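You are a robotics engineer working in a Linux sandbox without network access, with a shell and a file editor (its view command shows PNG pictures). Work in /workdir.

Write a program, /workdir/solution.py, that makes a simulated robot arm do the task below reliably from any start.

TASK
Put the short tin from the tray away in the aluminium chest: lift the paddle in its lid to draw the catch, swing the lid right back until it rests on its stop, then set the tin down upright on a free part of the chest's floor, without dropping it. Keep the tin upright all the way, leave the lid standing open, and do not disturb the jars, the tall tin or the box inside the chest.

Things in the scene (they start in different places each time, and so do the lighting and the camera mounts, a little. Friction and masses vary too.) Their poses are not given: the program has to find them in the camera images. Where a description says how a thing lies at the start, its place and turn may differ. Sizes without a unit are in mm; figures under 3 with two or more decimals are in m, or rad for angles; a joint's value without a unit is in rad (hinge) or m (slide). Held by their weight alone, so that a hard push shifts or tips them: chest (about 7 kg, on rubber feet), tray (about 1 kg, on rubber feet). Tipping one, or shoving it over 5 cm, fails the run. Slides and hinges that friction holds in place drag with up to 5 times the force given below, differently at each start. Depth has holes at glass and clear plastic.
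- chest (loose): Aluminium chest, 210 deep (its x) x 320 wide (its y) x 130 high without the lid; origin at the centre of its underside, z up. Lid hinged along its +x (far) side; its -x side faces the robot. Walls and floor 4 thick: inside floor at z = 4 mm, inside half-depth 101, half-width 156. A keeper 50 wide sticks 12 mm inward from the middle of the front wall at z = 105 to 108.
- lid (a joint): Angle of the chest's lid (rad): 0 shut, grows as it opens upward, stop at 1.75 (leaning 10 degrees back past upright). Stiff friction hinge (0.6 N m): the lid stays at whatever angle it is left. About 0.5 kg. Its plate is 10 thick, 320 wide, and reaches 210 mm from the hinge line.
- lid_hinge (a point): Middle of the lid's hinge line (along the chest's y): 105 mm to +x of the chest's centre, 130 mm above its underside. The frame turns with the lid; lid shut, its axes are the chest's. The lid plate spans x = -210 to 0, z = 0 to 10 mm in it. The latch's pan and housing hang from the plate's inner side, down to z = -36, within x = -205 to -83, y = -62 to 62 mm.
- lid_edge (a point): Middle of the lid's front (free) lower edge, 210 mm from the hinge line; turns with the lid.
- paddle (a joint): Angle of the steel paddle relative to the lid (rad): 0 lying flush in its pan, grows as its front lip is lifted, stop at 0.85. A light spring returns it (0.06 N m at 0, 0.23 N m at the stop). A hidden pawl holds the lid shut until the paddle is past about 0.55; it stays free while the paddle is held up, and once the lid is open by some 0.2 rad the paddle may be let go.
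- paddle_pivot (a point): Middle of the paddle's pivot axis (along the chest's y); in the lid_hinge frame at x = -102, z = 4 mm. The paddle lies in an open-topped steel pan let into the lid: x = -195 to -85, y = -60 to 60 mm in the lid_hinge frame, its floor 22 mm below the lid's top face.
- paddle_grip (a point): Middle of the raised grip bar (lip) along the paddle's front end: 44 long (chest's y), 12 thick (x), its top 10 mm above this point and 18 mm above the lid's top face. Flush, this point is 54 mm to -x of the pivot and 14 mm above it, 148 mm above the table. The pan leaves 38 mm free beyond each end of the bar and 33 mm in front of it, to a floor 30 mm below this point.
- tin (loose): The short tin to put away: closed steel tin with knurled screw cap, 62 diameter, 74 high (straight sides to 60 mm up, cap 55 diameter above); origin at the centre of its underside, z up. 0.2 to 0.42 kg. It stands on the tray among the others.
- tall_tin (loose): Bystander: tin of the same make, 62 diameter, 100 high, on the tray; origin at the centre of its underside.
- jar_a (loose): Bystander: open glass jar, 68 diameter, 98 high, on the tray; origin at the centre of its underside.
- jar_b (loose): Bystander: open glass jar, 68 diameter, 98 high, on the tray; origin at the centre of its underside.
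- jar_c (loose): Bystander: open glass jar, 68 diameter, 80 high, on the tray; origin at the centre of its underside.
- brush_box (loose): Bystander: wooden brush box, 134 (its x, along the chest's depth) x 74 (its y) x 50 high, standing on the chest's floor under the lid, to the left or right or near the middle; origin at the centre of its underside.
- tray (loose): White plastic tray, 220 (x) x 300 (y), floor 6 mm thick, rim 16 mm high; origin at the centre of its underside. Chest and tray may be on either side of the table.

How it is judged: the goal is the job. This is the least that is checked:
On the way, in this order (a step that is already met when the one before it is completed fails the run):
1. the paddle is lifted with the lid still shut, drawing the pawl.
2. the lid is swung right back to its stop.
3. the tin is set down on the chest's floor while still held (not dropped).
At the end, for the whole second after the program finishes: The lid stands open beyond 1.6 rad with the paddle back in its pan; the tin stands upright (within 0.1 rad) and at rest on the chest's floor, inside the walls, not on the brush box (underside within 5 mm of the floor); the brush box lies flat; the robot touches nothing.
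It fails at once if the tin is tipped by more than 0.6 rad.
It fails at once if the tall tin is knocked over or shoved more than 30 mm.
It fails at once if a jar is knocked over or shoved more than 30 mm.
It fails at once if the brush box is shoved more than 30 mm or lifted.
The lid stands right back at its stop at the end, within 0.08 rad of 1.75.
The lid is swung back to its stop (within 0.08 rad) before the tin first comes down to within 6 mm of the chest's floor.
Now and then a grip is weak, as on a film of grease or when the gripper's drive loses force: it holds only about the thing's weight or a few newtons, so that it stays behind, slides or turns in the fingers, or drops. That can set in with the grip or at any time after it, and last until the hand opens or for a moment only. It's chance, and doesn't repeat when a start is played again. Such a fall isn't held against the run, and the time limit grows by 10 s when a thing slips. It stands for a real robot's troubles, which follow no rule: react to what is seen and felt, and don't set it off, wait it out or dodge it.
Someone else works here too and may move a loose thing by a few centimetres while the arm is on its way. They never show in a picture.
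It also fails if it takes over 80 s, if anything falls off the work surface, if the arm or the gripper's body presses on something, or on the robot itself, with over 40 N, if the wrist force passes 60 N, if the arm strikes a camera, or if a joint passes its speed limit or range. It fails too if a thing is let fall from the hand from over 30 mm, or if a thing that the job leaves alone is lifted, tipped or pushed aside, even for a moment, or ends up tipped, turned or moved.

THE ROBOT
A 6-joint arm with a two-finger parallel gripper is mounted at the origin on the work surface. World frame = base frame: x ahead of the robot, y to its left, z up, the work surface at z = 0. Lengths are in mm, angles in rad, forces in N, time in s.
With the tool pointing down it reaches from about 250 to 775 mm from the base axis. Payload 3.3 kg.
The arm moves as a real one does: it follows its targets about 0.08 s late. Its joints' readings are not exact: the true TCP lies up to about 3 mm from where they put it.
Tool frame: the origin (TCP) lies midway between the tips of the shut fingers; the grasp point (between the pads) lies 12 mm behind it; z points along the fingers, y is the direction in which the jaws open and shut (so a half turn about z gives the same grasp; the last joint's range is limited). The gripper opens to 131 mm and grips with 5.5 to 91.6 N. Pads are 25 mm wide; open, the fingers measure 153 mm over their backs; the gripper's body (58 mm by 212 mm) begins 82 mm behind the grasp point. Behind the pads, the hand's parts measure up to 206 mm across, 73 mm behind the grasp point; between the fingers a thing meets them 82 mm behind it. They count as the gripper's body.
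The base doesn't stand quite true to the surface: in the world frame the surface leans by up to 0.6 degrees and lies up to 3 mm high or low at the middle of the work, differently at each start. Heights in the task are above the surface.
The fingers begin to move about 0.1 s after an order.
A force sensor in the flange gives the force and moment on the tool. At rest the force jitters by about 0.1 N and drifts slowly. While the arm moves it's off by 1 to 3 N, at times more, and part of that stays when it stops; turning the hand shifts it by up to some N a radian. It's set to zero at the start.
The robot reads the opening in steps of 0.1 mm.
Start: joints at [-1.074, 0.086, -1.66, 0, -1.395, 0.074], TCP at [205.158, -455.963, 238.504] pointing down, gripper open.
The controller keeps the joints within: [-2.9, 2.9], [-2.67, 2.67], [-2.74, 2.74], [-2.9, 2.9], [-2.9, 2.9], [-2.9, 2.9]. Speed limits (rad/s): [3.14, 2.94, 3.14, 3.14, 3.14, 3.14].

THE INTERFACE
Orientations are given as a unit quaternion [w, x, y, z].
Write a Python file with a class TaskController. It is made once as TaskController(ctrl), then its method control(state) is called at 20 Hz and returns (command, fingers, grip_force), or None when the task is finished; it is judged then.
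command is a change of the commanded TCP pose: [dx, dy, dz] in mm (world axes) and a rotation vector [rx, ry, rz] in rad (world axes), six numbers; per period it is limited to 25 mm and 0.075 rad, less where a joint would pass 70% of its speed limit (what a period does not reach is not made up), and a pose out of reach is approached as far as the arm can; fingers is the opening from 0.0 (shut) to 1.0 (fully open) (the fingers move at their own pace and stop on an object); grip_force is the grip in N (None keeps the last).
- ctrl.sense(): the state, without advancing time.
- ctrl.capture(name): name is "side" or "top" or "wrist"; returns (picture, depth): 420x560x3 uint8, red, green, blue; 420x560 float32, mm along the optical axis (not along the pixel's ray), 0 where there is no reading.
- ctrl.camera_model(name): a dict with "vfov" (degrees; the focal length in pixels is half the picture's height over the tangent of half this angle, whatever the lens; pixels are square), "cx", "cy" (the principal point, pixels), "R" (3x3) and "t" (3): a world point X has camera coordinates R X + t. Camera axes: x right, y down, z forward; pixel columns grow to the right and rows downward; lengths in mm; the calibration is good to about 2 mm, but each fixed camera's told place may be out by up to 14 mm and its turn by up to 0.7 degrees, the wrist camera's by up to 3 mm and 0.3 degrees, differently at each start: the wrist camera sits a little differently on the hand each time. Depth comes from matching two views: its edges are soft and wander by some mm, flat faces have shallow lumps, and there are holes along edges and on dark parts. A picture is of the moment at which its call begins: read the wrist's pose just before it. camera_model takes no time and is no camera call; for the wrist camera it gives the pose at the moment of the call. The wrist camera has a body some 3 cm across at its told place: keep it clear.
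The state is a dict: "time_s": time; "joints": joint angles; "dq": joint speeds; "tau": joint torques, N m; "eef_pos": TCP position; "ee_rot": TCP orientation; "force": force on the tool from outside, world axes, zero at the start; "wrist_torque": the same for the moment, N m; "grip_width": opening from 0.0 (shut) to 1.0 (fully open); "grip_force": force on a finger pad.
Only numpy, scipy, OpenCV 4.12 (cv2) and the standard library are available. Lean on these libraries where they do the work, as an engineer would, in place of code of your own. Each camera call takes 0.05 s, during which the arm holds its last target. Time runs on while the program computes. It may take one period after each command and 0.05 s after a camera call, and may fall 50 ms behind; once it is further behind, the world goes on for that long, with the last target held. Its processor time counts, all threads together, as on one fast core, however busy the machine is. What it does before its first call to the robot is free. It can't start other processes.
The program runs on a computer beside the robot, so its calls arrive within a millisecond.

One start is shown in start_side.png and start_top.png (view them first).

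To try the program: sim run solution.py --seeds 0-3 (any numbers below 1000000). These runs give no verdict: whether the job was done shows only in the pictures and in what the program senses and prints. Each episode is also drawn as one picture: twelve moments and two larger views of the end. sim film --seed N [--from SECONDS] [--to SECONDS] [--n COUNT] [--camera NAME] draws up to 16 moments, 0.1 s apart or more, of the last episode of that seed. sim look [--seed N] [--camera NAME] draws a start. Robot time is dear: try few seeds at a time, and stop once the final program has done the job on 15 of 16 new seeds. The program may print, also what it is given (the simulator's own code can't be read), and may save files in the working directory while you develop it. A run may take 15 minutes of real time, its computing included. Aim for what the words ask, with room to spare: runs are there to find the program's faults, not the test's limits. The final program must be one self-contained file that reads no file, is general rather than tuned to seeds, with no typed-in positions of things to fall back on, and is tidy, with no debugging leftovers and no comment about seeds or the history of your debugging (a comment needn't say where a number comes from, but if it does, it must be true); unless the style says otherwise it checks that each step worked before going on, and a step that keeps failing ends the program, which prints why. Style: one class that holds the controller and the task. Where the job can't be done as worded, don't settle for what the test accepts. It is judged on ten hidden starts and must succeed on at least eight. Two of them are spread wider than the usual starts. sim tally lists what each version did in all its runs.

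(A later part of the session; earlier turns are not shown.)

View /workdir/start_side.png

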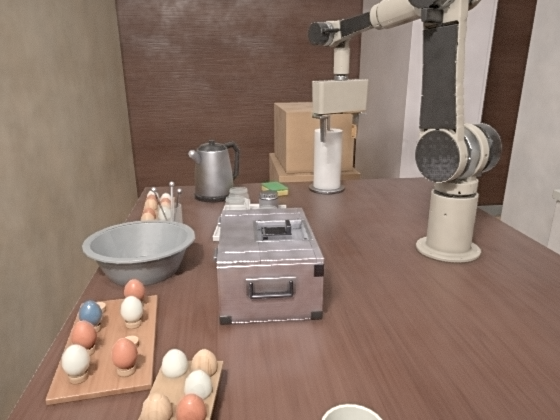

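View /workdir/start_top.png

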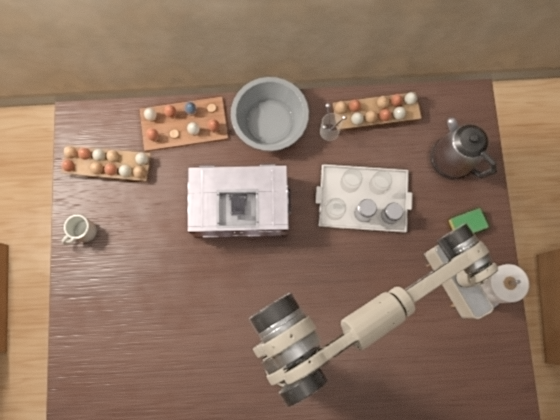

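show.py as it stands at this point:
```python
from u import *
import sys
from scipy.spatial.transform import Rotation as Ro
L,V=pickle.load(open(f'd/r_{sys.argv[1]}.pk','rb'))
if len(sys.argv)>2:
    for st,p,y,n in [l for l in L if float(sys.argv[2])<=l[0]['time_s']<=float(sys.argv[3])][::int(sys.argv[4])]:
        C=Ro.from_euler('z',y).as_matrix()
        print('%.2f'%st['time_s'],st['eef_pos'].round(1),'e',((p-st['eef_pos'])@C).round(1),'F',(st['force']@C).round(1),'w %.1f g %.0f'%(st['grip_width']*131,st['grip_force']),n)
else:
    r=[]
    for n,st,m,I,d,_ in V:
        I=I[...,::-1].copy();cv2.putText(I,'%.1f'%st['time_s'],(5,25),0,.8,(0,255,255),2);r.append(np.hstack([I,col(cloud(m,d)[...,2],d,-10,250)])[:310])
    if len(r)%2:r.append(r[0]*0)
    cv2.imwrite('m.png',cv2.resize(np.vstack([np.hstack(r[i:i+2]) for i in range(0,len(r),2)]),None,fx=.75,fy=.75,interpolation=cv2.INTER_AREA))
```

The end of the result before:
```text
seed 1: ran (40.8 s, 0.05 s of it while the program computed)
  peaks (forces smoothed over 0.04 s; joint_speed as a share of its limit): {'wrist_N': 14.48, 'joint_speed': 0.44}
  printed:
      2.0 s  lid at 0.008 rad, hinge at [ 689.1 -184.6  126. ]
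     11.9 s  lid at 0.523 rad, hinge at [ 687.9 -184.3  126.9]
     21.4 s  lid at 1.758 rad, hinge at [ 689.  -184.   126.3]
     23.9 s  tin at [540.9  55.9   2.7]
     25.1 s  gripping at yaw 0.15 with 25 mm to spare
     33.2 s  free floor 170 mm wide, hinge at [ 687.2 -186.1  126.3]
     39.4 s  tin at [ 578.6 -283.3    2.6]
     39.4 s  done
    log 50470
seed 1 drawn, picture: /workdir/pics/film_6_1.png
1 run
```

View /workdir/pics/film_6_1.png

```bash
cd /workdir; python3 show.py 50470; python3 show.py 50470 4 10 3;python3 show.py 50470 14.5 20 2; python3 show.py 50470 28 37 3
```

View /workdir/m.png

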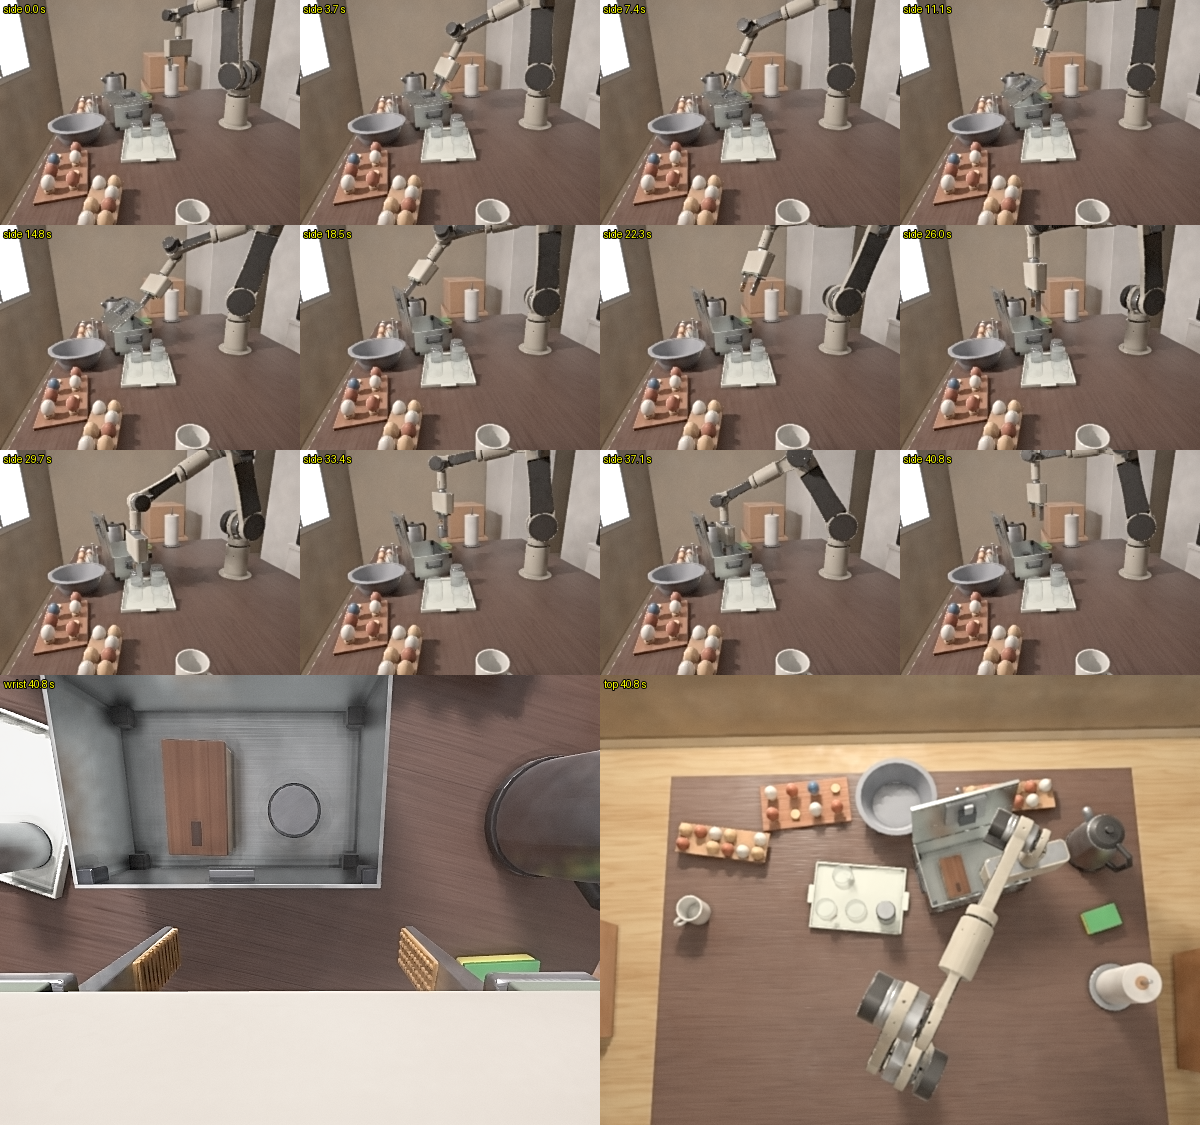

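```text
4.00 [ 539.1 -222.8  138.9] e [ 2.6 -0.4 -2.9] F [0.1 4.1 0.6] w 72.0 g 0 grip_paddle/move
4.15 [ 541.  -222.   134.6] e [ 0.8 -0.7  1.1] F [0.6 3.6 0.9] w 72.0 g 0 grip_paddle/settle
4.30 [ 541.1 -222.   134.6] e [ 0.7 -0.7  1.2] F [-0.   3.9  1.4] w 72.0 g 0 grip_paddle/settle
4.45 [ 541.1 -222.   134.6] e [ 0.7 -0.7  1.2] F [0.  3.8 1.2] w 72.0 g 0 grip_paddle/settle
4.60 [ 541.1 -222.   134.6] e [ 0.7 -0.7  1.1] F [0.4 3.7 1.1] w 72.0 g 0 grip_paddle/settle
4.75 [ 541.7 -222.3  135.2] e [ 0.3 -0.2  0.5] F [0.4 4.1 1.4] w 72.0 g 0 grip_paddle/set_fingers
4.90 [ 541.9 -222.4  135.4] e [ 0.1 -0.1  0.3] F [0.1 3.9 1.6] w 57.5 g 0 grip_paddle/set_fingers
5.05 [ 542.8 -224.4  136. ] e [-0.3  2.1 -0.3] F [-10.8   0.5   0.2] w 43.8 g 20 grip_paddle/set_fingers
5.20 [ 542.8 -224.4  136. ] e [-0.3  1.9  1.2] F [-10.1  -0.4  -0.1] w 43.8 g 20 pull_paddle/crank
5.35 [ 542.7 -224.3  136.3] e [0.6 1.5 4.6] F [-5.2 -3.2 -3.2] w 43.8 g 20 pull_paddle/crank
5.50 [ 543.8 -224.2  140. ] e [1.8 1.5 6. ] F [-0.2 -0.7 -4.8] w 43.8 g 20 pull_paddle/crank
5.65 [ 546.2 -223.6  146.5] e [2.8 1.2 5.3] F [ 1.3 -1.3 -6.6] w 43.8 g 20 pull_paddle/crank
5.80 [ 549.6 -222.7  153. ] e [3.7 1.  4.7] F [-1.6 -1.3 -5.3] w 43.8 g 20 pull_paddle/crank
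5.95 [ 553.7 -221.7  158.8] e [4.5 0.9 4.2] F [-3.5 -0.  -5.8] w 43.8 g 20 pull_paddle/crank
6.10 [ 559.1 -220.3  165.3] e [4.4 0.6 1.8] F [  1.6  -0.9 -11.1] w 43.8 g 20 pull_paddle/crank
6.25 [ 564.2 -219.   170.2] e [ 3.8  0.4 -0.3] F [-3.6  0.4 -6. ] w 43.8 g 20 pull_paddle/crank
6.40 [ 568.4 -218.   173. ] e [ 2.7  0.4 -1.3] F [-7.5  2.4 -1.2] w 43.8 g 20 pull_paddle/crank
6.55 [ 571.2 -217.3  174.7] e [ 1.   0.3 -2.3] F [-7.2  2.6 -1.2] w 43.8 g 20 pull_paddle/crank
6.70 [ 571.6 -217.3  174.8] e [ 0.7  0.4 -2.5] F [-9.9  2.7 -0.4] w 43.4 g 80 pull_paddle/set_fingers
6.85 [ 571.6 -217.3  174.8] e [ 0.7  0.4 -2.5] F [-9.7  2.8 -0.2] w 43.4 g 80 pull_paddle/set_fingers
7.00 [ 571.6 -217.3  174.8] e [ 0.7  0.4 -1.7] F [-8.4  2.2 -1.7] w 43.4 g 80 pull_paddle/crank
7.15 [ 571.6 -217.3  175. ] e [1.5 0.2 0. ] F [ -1.2  -0.3 -12.3] w 43.4 g 80 pull_paddle/crank
7.30 [ 572.5 -217.1  176.3] e [1.9 0.  1.7] F [ -3.2  -0.9 -12.8] w 43.4 g 80 pull_paddle/crank
7.45 [ 573.9 -216.7  178.8] e [ 2.4 -0.2  2.9] F [ -3.6   0.1 -11.9] w 43.4 g 80 pull_paddle/crank
7.60 [ 575.6 -216.3  182.6] e [ 3.  -0.3  3.5] F [ -4.5   0.6 -12.3] w 43.4 g 80 pull_paddle/crank
7.75 [ 577.7 -215.8  187.2] e [ 3.6 -0.5  3.8] F [ -6.1   0.1 -10.4] w 43.4 g 80 pull_paddle/crank
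7.90 [ 580.3 -215.1  192.1] e [ 4.1 -0.5  3.9] F [ -6.6   1.7 -10.5] w 43.4 g 80 pull_paddle/crank
8.05 [ 583.3 -214.4  197.3] e [ 4.5 -0.6  3.9] F [ -7.8   3.2 -10.5] w 43.4 g 80 pull_paddle/crank
8.20 [ 586.6 -213.5  202.5] e [ 4.9 -0.6  3.6] F [-7.6  3.6 -9.9] w 43.4 g 80 pull_paddle/crank
8.35 [ 590.3 -212.6  207.7] e [ 5.1 -0.6  3.3] F [-9.2  3.1 -8.6] w 43.4 g 80 pull_paddle/crank
8.50 [ 594.1 -211.7  212.5] e [ 5.2 -0.6  2.8] F [-8.9  3.2 -8. ] w 43.4 g 80 pull_paddle/crank
8.65 [ 597.8 -210.7  216.9] e [ 5.1 -0.6  2.2] F [-10.    3.7  -7.2] w 43.4 g 80 pull_paddle/crank
8.80 [ 601.5 -209.9  220.7] e [ 4.8 -0.6  1.6] F [-10.1   3.5  -6.6] w 43.4 g 80 pull_paddle/crank
8.95 [ 604.8 -209.1  224. ] e [ 4.3 -0.5  0.9] F [-10.8   4.1  -6.2] w 43.4 g 80 pull_paddle/crank
9.10 [ 607.5 -208.4  226.5] e [ 3.7 -0.5  0.2] F [-11.    3.6  -5.3] w 43.4 g 80 pull_paddle/crank
9.25 [ 609.5 -207.9  228.3] e [ 2.9 -0.5 -0.5] F [-10.4   4.3  -4.5] w 43.4 g 80 pull_paddle/crank
9.40 [ 610.5 -207.7  229.2] e [ 2.  -0.5 -1.1] F [-11.2   4.3  -4.8] w 43.4 g 80 set_fingers
9.55 [ 611.8 -207.3  230.1] e [ 0.7 -0.5 -2. ] F [ 2.1  3.8 -0.3] w 48.8 g 0 set_fingers
9.70 [ 613.1 -207.1  230.7] e [-0.6 -0.4 -2.6] F [2.  3.8 0.2] w 70.2 g 0 set_fingers
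9.85 [ 613.7 -207.3  230.7] e [-1.1 -0.1 -2.6] F [1.4 3.9 0.2] w 72.0 g 0 set_fingers
10.00 [ 613.8 -207.3  230.7] e [-1.3  0.   8.4] F [ 1.4  4.  -0.3] w 72.0 g 0 move
14.50 [ 493.2 -141.4  198.5] e [5.  1.4 8.7] F [-0.8  4.9 -0.1] w 0.5 g 0 push_lid
14.60 [ 497.2 -140.   206.3] e [ 6.6  1.  10.3] F [0.1 4.1 0.4] w 0.5 g 0 push_lid
14.70 [ 501.4 -138.7  214. ] e [ 8.9  0.7 12. ] F [-1.8  0.3 -7.6] w 0.5 g 3 push_lid
14.80 [ 507.7 -137.   224.4] e [ 9.5  0.6 10.7] F [-1.5  1.4 -7. ] w 0.5 g 3 push_lid
14.90 [ 514.8 -135.   235.2] e [9.9 0.4 8.5] F [-1.9  1.7 -6.7] w 0.5 g 3 push_lid
15.00 [ 522.3 -133.1  244.2] e [10.2  0.3  7.7] F [-3.7  1.3 -4.4] w 0.5 g 3 push_lid
15.10 [ 530.3 -131.1  252.3] e [10.6  0.3  7.4] F [-9.9  2.9  0.5] w 0.5 g 4 push_lid
15.20 [ 538.7 -129.1  260.3] e [10.   0.4  5.9] F [-9.7  3.9 -0.3] w 0.5 g 3 push_lid
15.30 [ 546.7 -127.   267.2] e [10.   0.3  5. ] F [-8.8  4.3 -1.5] w 0.5 g 4 push_lid
15.40 [ 554.5 -125.1  273.1] e [10.5  0.3  4.6] F [-8.4  3.6  0.7] w 0.5 g 4 push_lid
15.50 [ 562.8 -123.   278.7] e [10.8  0.3  3.9] F [-7.8  3.5 -0.3] w 0.5 g 4 push_lid
15.60 [ 571.3 -120.9  283.9] e [11.2  0.3  3.2] F [-8.6  2.9 -0. ] w 0.5 g 4 push_lid
15.70 [ 579.9 -118.7  288.6] e [11.6  0.2  2.6] F [-8.4  1.3 -0.6] w 0.5 g 3 push_lid
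15.80 [ 588.6 -116.4  292.6] e [12.2  0.1  2. ] F [-7.4  0.6 -0.2] w 0.5 g 3 push_lid
15.90 [ 597.4 -114.   296.2] e [12.8 -0.   1.4] F [-7.4 -0.8  0.2] w 0.5 g 3 push_lid
16.00 [ 606.8 -111.7  299.4] e [13.1 -0.   0.7] F [-7.1 -1.3  1.9] w 0.5 g 3 push_lid
16.10 [ 616.4 -109.3  302. ] e [13.1 -0.  -0.2] F [-8.  -0.5  1.6] w 0.5 g 3 push_lid
16.20 [ 626.2 -106.8  304.2] e [13.2 -0.1 -1. ] F [-7.7  0.8  2.4] w 0.5 g 3 push_lid
16.30 [ 636.  -104.4  305.8] e [11.7 -0.1 -1.9] F [-6.3  1.3  2.8] w 0.5 g 3 push_lid
16.40 [ 645.1 -102.1  306.7] e [ 9.1 -0.1 -2.6] F [-5.9  0.8  3.4] w 0.5 g 3 push_lid
16.50 [ 652.2 -100.4  307.1] e [ 6.9 -0.1 -2.9] F [-6.1  0.5  3.5] w 0.5 g 3 push_lid
16.60 [657.5 -99.  307.2] e [ 5.3 -0.1 -3.1] F [-5.8  0.8  3.6] w 0.5 g 3 push_lid
16.70 [661.5 -98.  307.2] e [ 4.2 -0.1 -3.3] F [-5.8  0.7  3.7] w 0.5 g 3 push_lid
16.80 [664.6 -97.2 307.2] e [ 3.3 -0.1 -3.3] F [-5.6  0.6  3.7] w 0.5 g 3 push_lid
16.90 [666.9 -96.7 307.1] e [ 2.6 -0.1 -3.4] F [-5.1  0.5  3.6] w 0.5 g 3 push_lid
17.00 [668.7 -96.2 307. ] e [ 2.1 -0.1 -3.4] F [-5.5  0.8  4.1] w 0.5 g 3 push_lid
17.10 [670.1 -95.9 306.9] e [ 1.8 -0.1 -3.4] F [-5.4  1.   3.7] w 0.5 g 3 push_lid
17.20 [671.2 -95.6 306.9] e [ 1.8 -0.1 -3.4] F [-5.3  1.   3.5] w 0.5 g 3 push_lid
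17.30 [672.2 -95.3 306.8] e [ 1.8 -0.1 -3.5] F [-5.5  0.9  3.6] w 0.5 g 3 push_lid
17.40 [673.3 -95.  306.7] e [ 1.8 -0.1 -3.4] F [-5.3  0.5  3.5] w 0.5 g 3 push_lid
17.50 [674.4 -94.8 306.6] e [ 1.8 -0.1 -3.5] F [-5.1  0.8  3.5] w 0.5 g 3 push_lid
17.60 [675.5 -94.5 306.5] e [ 1.8 -0.1 -3.5] F [-5.2  0.8  4. ] w 0.5 g 2 push_lid
17.70 [676.5 -94.3 306.4] e [ 1.8 -0.1 -3.5] F [-5.   1.3  3.4] w 0.5 g 2 push_lid
17.80 [677.6 -94.  306.3] e [ 1.8 -0.1 -3.5] F [-5.4  1.2  3.8] w 0.5 g 2 push_lid
17.90 [678.7 -93.7 306.2] e [ 1.8 -0.1 -3.6] F [-4.9  1.2  3.9] w 0.5 g 2 push_lid
18.00 [679.8 -93.5 306.1] e [ 1.8 -0.1 -3.6] F [-5.3  1.1  4.1] w 0.5 g 2 push_lid
18.10 [680.9 -93.2 305.9] e [ 1.8 -0.1 -3.6] F [-4.8  0.8  3.9] w 0.5 g 2 push_lid
18.20 [681.9 -92.9 305.8] e [ 1.7 -0.2 -3.6] F [-4.9  0.6  4.3] w 0.5 g 2 push_lid
18.30 [683.  -92.6 305.7] e [ 1.7 -0.1 -3.7] F [-4.8  0.8  4. ] w 0.5 g 2 push_lid
18.40 [684.1 -92.4 305.5] e [ 1.7 -0.1 -3.7] F [-4.7  0.6  4. ] w 0.5 g 2 push_lid
18.50 [685.1 -92.1 305.3] e [ 1.7 -0.2 -3.7] F [-5.4  1.   4.3] w 0.5 g 2 push_lid
18.60 [686.2 -91.8 305.2] e [ 1.7 -0.2 -3.7] F [-5.2  1.   3.9] w 0.5 g 2 push_lid
18.70 [687.3 -91.6 305. ] e [ 1.7 -0.2 -3.8] F [-4.7  0.8  4.2] w 0.5 g 2 push_lid
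18.80 [688.4 -91.3 304.8] e [ 1.7 -0.2 -3.8] F [-4.7  0.7  3.8] w 0.5 g 2 push_lid
18.90 [689.4 -91.  304.6] e [ 1.7 -0.2 -3.8] F [-4.8  0.5  4.4] w 0.5 g 2 push_lid
19.00 [690.5 -90.8 304.5] e [ 1.7 -0.2 -3.8] F [-4.8  0.8  3.9] w 0.5 g 2 push_lid
19.10 [691.6 -90.5 304.3] e [ 1.6 -0.2 -3.8] F [-4.7  1.   3.9] w 0.5 g 2 push_lid
19.20 [692.6 -90.2 304. ] e [ 1.6 -0.2 -3.9] F [-5.   0.8  4.3] w 0.5 g 2 push_lid
19.30 [693.5 -90.1 303.8] e [-0.1 -0.1 -3.7] F [-10.9   1.7   6.7] w 0.5 g 6 push_lid/move
19.40 [693.8 -90.1 303.7] e [-10.   -0.   -3.6] F [-12.6   2.8   7.8] w 0.5 g 7 push_lid/move
19.50 [689.7 -90.2 303.2] e [-21.1  -0.9  -3.1] F [1.7 4.4 2.3] w 0.5 g 0 push_lid/move
19.60 [676.3 -93.  301.6] e [-23.5  -1.4  -1.5] F [0.1 3.3 1.9] w 0.5 g 0 push_lid/move
19.70 [659.7 -97.1 301.8] e [-19.2  -1.4  -1.8] F [-1.7  2.9  1.9] w 0.5 g 0 push_lid/move
19.80 [ 646.  -100.8  302.9] e [-10.   -1.2  -2.8] F [0.1 2.5 1.7] w 0.5 g 0 push_lid/move
19.90 [ 638.2 -103.2  302.9] e [-6.4 -3.6 -1.5] F [-1.   4.3  1.3] w 0.5 g 0 inspect_lid/move
20.00 [ 634.8 -106.5  302.6] e [-14.5  -9.1   2.5] F [1.  4.7 1.1] w 0.5 g 0 inspect_lid/move
28.00 [542.6  57.   62.6] e [ 0.2 -0.1 -5.7] F [2.  2.8 0.3] w 80.0 g 0 pick_tin/move
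28.15 [542.7  57.1  56. ] e [ 0.2 -0.1 -2.5] F [ 2.6  4.  -0. ] w 80.0 g 0 pick_tin/move
28.30 [542.7  57.   53.6] e [ 0.1 -0.1 -0.2] F [ 2.3  3.3 -0.1] w 80.0 g 0 pick_tin/settle
28.45 [542.8  57.1  53.6] e [ 0.1 -0.1 -0.2] F [2.2 3.3 0.2] w 80.0 g 0 pick_tin/set_fingers
28.60 [542.8  57.   53.6] e [ 0.1 -0.1 -0.2] F [2.3 3.1 0.3] w 75.0 g 0 pick_tin/set_fingers
28.75 [542.8  56.8  53.7] e [ 0.1  0.2 -0.2] F [2.4 3.6 0.1] w 61.4 g 20 pick_tin/set_fingers
28.90 [542.8  56.8  53.7] e [ 0.1  0.2 -0.2] F [ 2.3  3.3 -0. ] w 60.9 g 60 pick_tin/set_fingers
29.05 [542.8  56.8  53.7] e [ 0.1  0.2 -0.2] F [ 2.3  3.1 -0.1] w 60.9 g 60 pick_tin/set_fingers
29.20 [542.8  56.8  53.7] e [0.1 0.2 7.2] F [2.3 3.1 0.2] w 60.9 g 60 pick_tin/move
29.35 [539.9  56.3  57.6] e [ 3.  -0.1  5.8] F [ 1.1  3.3 -4. ] w 60.9 g 60 pick_tin/settle
29.50 [542.2  56.7  62.5] e [0.7 0.1 1. ] F [ 2.3  3.8 -3.8] w 60.9 g 60 pick_tin/settle
29.70 [542.2  56.7  63.5] e [0.7 0.1 8.6] F [ 2.5  3.5 -5.5] w 60.9 g 60 pick_tin/move
29.85 [541.5  56.6  74.6] e [ 1.4  0.1 19.7] F [ 2.6  3.2 -5.6] w 60.9 g 60 pick_tin/move
30.00 [542.7  56.8 100.5] e [ 0.2  0.2 24.1] F [ 3.4  3.4 -5.2] w 60.9 g 60 pick_tin/move
30.15 [543.   56.8 132.3] e [-0.1  0.2 25. ] F [ 1.5  3.5 -3.8] w 60.9 g 60 pick_tin/move
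30.30 [543.3  56.9 165.4] e [-0.4  0.2 21.7] F [ 2.9  4.  -3.2] w 60.9 g 60 pick_tin/move
30.45 [543.6  57.  194.2] e [-0.7  0.2 13.8] F [ 2.7  3.2 -3.3] w 60.9 g 60 pick_tin/move
30.60 [543.8  57.  212.9] e [-0.9  0.2  2.1] F [ 2.7  3.3 -2.5] w 60.9 g 60 pick_tin/move
30.75 [543.4  56.9 217. ] e [-12.2   0.2  -2. ] F [ 3.4  3.6 -3.8] w 60.9 g 60 place_tin/travel/move
30.90 [527.3  53.6 215.9] e [-23.4  -0.5  -0.9] F [ 3.1  3.1 -3.4] w 60.9 g 60 place_tin/travel/move
31.05 [497.9  46.4 215.9] e [-25.4  -0.7  -0.9] F [ 2.5  4.4 -4.2] w 60.9 g 60 place_tin/travel/move
31.20 [466.5  38.6 216.7] e [-19.1  -0.7  -1.7] F [ 2.   4.5 -3.8] w 60.9 g 60 place_tin/travel/move
31.35 [443.6  32.8 217.3] e [-4.5 -0.6 -2.3] F [ 0.7  3.5 -3.2] w 60.9 g 60 place_tin/travel/move
31.50 [438.7  30.2 217.4] e [ -0.7 -11.5  -1.7] F [ 1.8  5.2 -3.3] w 60.9 g 60 place_tin/travel/move
31.65 [440.1  13.9 216.5] e [ -2.3 -27.4   1. ] F [ 2.   5.  -4.8] w 60.9 g 60 place_tin/travel/move
31.80 [445.3 -21.1 218.1] e [ -4.7 -37.2   1.9] F [ 1.9  4.5 -3.5] w 60.9 g 60 place_tin/travel/move
31.95 [451.3 -68.2 221. ] e [ -5.8 -41.3   1.8] F [ 1.6  5.1 -4.3] w 60.9 g 60 place_tin/travel/move
32.10 [ 457.2 -120.1  223.9] e [ -5.5 -39.9   1.7] F [ 2.   4.5 -4.9] w 60.9 g 60 place_tin/travel/move
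32.25 [ 463.  -169.9  226.6] e [ -4.5 -32.8   1.5] F [-0.2  2.9 -4. ] w 60.9 g 60 place_tin/travel/move
32.40 [ 467.7 -210.8  228.5] e [ -2.8 -20.2   1.1] F [ 2.1  2.6 -5.4] w 60.9 g 60 place_tin/travel/move
32.55 [ 470.5 -235.7  229.5] e [-0.5 -2.8  0.5] F [ 1.6  1.9 -4.2] w 60.9 g 60 place_tin/travel/move
32.70 [ 470.5 -239.9  229.8] e [0.5 1.2 0.2] F [ 1.5  3.6 -3.8] w 60.9 g 60 place_tin/find_free_floor/settle
32.85 [ 470.2 -239.8  229.8] e [0.8 1.  0.2] F [ 1.9  3.9 -3.8] w 60.9 g 60 place_tin/find_free_floor/settle
33.00 [ 470.1 -239.5  229.8] e [0.8 0.7 0.2] F [ 1.8  3.9 -3.5] w 60.9 g 60 place_tin/find_free_floor/settle
33.15 [ 470.  -239.4  229.8] e [0.9 0.6 0.2] F [ 1.7  3.9 -3.8] w 60.9 g 60 place_tin/find_free_floor/settle
33.35 [ 471.2 -239.6  230.9] e [ 9.  -6.1 -2.4] F [ 0.5  4.7 -4.1] w 60.9 g 60 place_tin/move
33.50 [ 485.5 -245.3  231.4] e [ 18.6 -14.2  -6.5] F [ 0.4  4.8 -3. ] w 60.9 g 60 place_tin/move
33.65 [ 513.4 -257.1  227. ] e [ 21.1 -16.7  -6.4] F [ 2.2  5.1 -3.4] w 60.9 g 60 place_tin/move
33.80 [ 544.8 -270.4  221.8] e [ 17.  -14.2  -4.9] F [ 2.4  3.6 -4.6] w 60.9 g 60 place_tin/move
33.95 [ 570.2 -281.2  217.3] e [ 6.1 -6.4 -2.3] F [ 2.8  2.1 -4.8] w 60.9 g 60 place_tin/move
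34.10 [ 580.  -285.3  214.8] e [-2.2 -0.1 -3.2] F [ 2.6  3.4 -4.2] w 60.9 g 60 place_tin/lower_tin/move
34.25 [ 578.7 -284.8  211.4] e [ -1.1  -0.9 -15.8] F [ 1.   3.7 -1.7] w 60.9 g 60 place_tin/lower_tin/move
34.40 [ 579.  -284.9  195. ] e [ -1.3  -0.8 -24.4] F [ 1.7  3.6 -3.7] w 60.9 g 60 place_tin/lower_tin/move
34.55 [ 578.2 -285.   167.7] e [ -0.6  -0.9 -26.3] F [ 2.8  3.8 -3.1] w 60.9 g 60 place_tin/lower_tin/move
34.70 [ 578.  -285.   137.6] e [ -0.4  -0.9 -25.5] F [ 1.6  3.  -3.6] w 60.9 g 60 place_tin/lower_tin/move
34.85 [ 577.8 -284.9  108.7] e [ -0.2  -1.1 -21. ] F [ 1.   3.2 -4.7] w 60.9 g 60 place_tin/lower_tin/move
35.00 [ 577.7 -285.    85.1] e [ -0.1  -1.  -12.7] F [ 1.5  2.6 -4. ] w 60.9 g 60 place_tin/lower_tin/move
35.15 [ 577.5 -285.5   71.2] e [ 0.2 -0.6 -1.6] F [ 2.   2.9 -5.1] w 60.9 g 60 place_tin/lower_tin/settle
35.30 [ 577.6 -285.9   69.6] e [ 0.2 -0.2  0. ] F [ 1.9  3.9 -3.6] w 60.9 g 60 place_tin/lower_tin/settle
35.45 [ 577.9 -286.1   69.6] e [-0.   0.1 -2.4] F [ 1.6  4.1 -3.4] w 60.9 g 60 place_tin/lower_tin
35.60 [ 578.9 -286.5   68.7] e [-0.9  0.8 -3.9] F [ 1.9  3.4 -3.2] w 60.9 g 60 place_tin/lower_tin
35.75 [ 578.2 -286.3   65.3] e [-0.3  0.4 -2.9] F [ 2.   3.5 -3.5] w 60.9 g 60 place_tin/lower_tin
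35.90 [ 578.  -286.2   62.4] e [-0.1  0.2 -2.4] F [ 1.8  4.  -3.3] w 60.9 g 60 place_tin/lower_tin
36.05 [ 578.  -286.2   59.9] e [-0.1  0.2 -2.4] F [ 1.9  3.7 -3.6] w 60.9 g 60 place_tin/lower_tin
36.20 [ 578.  -286.2   57.5] e [-0.1  0.2 -2.3] F [ 1.4  3.9 -3.8] w 60.9 g 60 place_tin/lower_tin
36.35 [ 577.9 -286.2   55.1] e [-0.   0.2 -2.3] F [ 2.   3.5 -3.7] w 60.9 g 60 place_tin/lower_tin
36.50 [ 577.9 -286.2   52.7] e [-0.   0.2 -2.3] F [ 2.1  3.7 -4. ] w 60.9 g 60 place_tin/lower_tin
36.65 [ 578.2 -286.3   51.6] e [-0.2  0.4 -2. ] F [ 0.5  4.9 10.8] w 61.4 g 20 set_fingers
36.80 [ 578.7 -286.5   50.9] e [-0.7  0.7 -1.4] F [1.8 3.5 0.1] w 72.0 g 0 set_fingers
36.95 [ 578.2 -286.3   50.2] e [-0.3  0.4 -0.6] F [1.9 3.2 0.2] w 74.7 g 0 set_fingers
```

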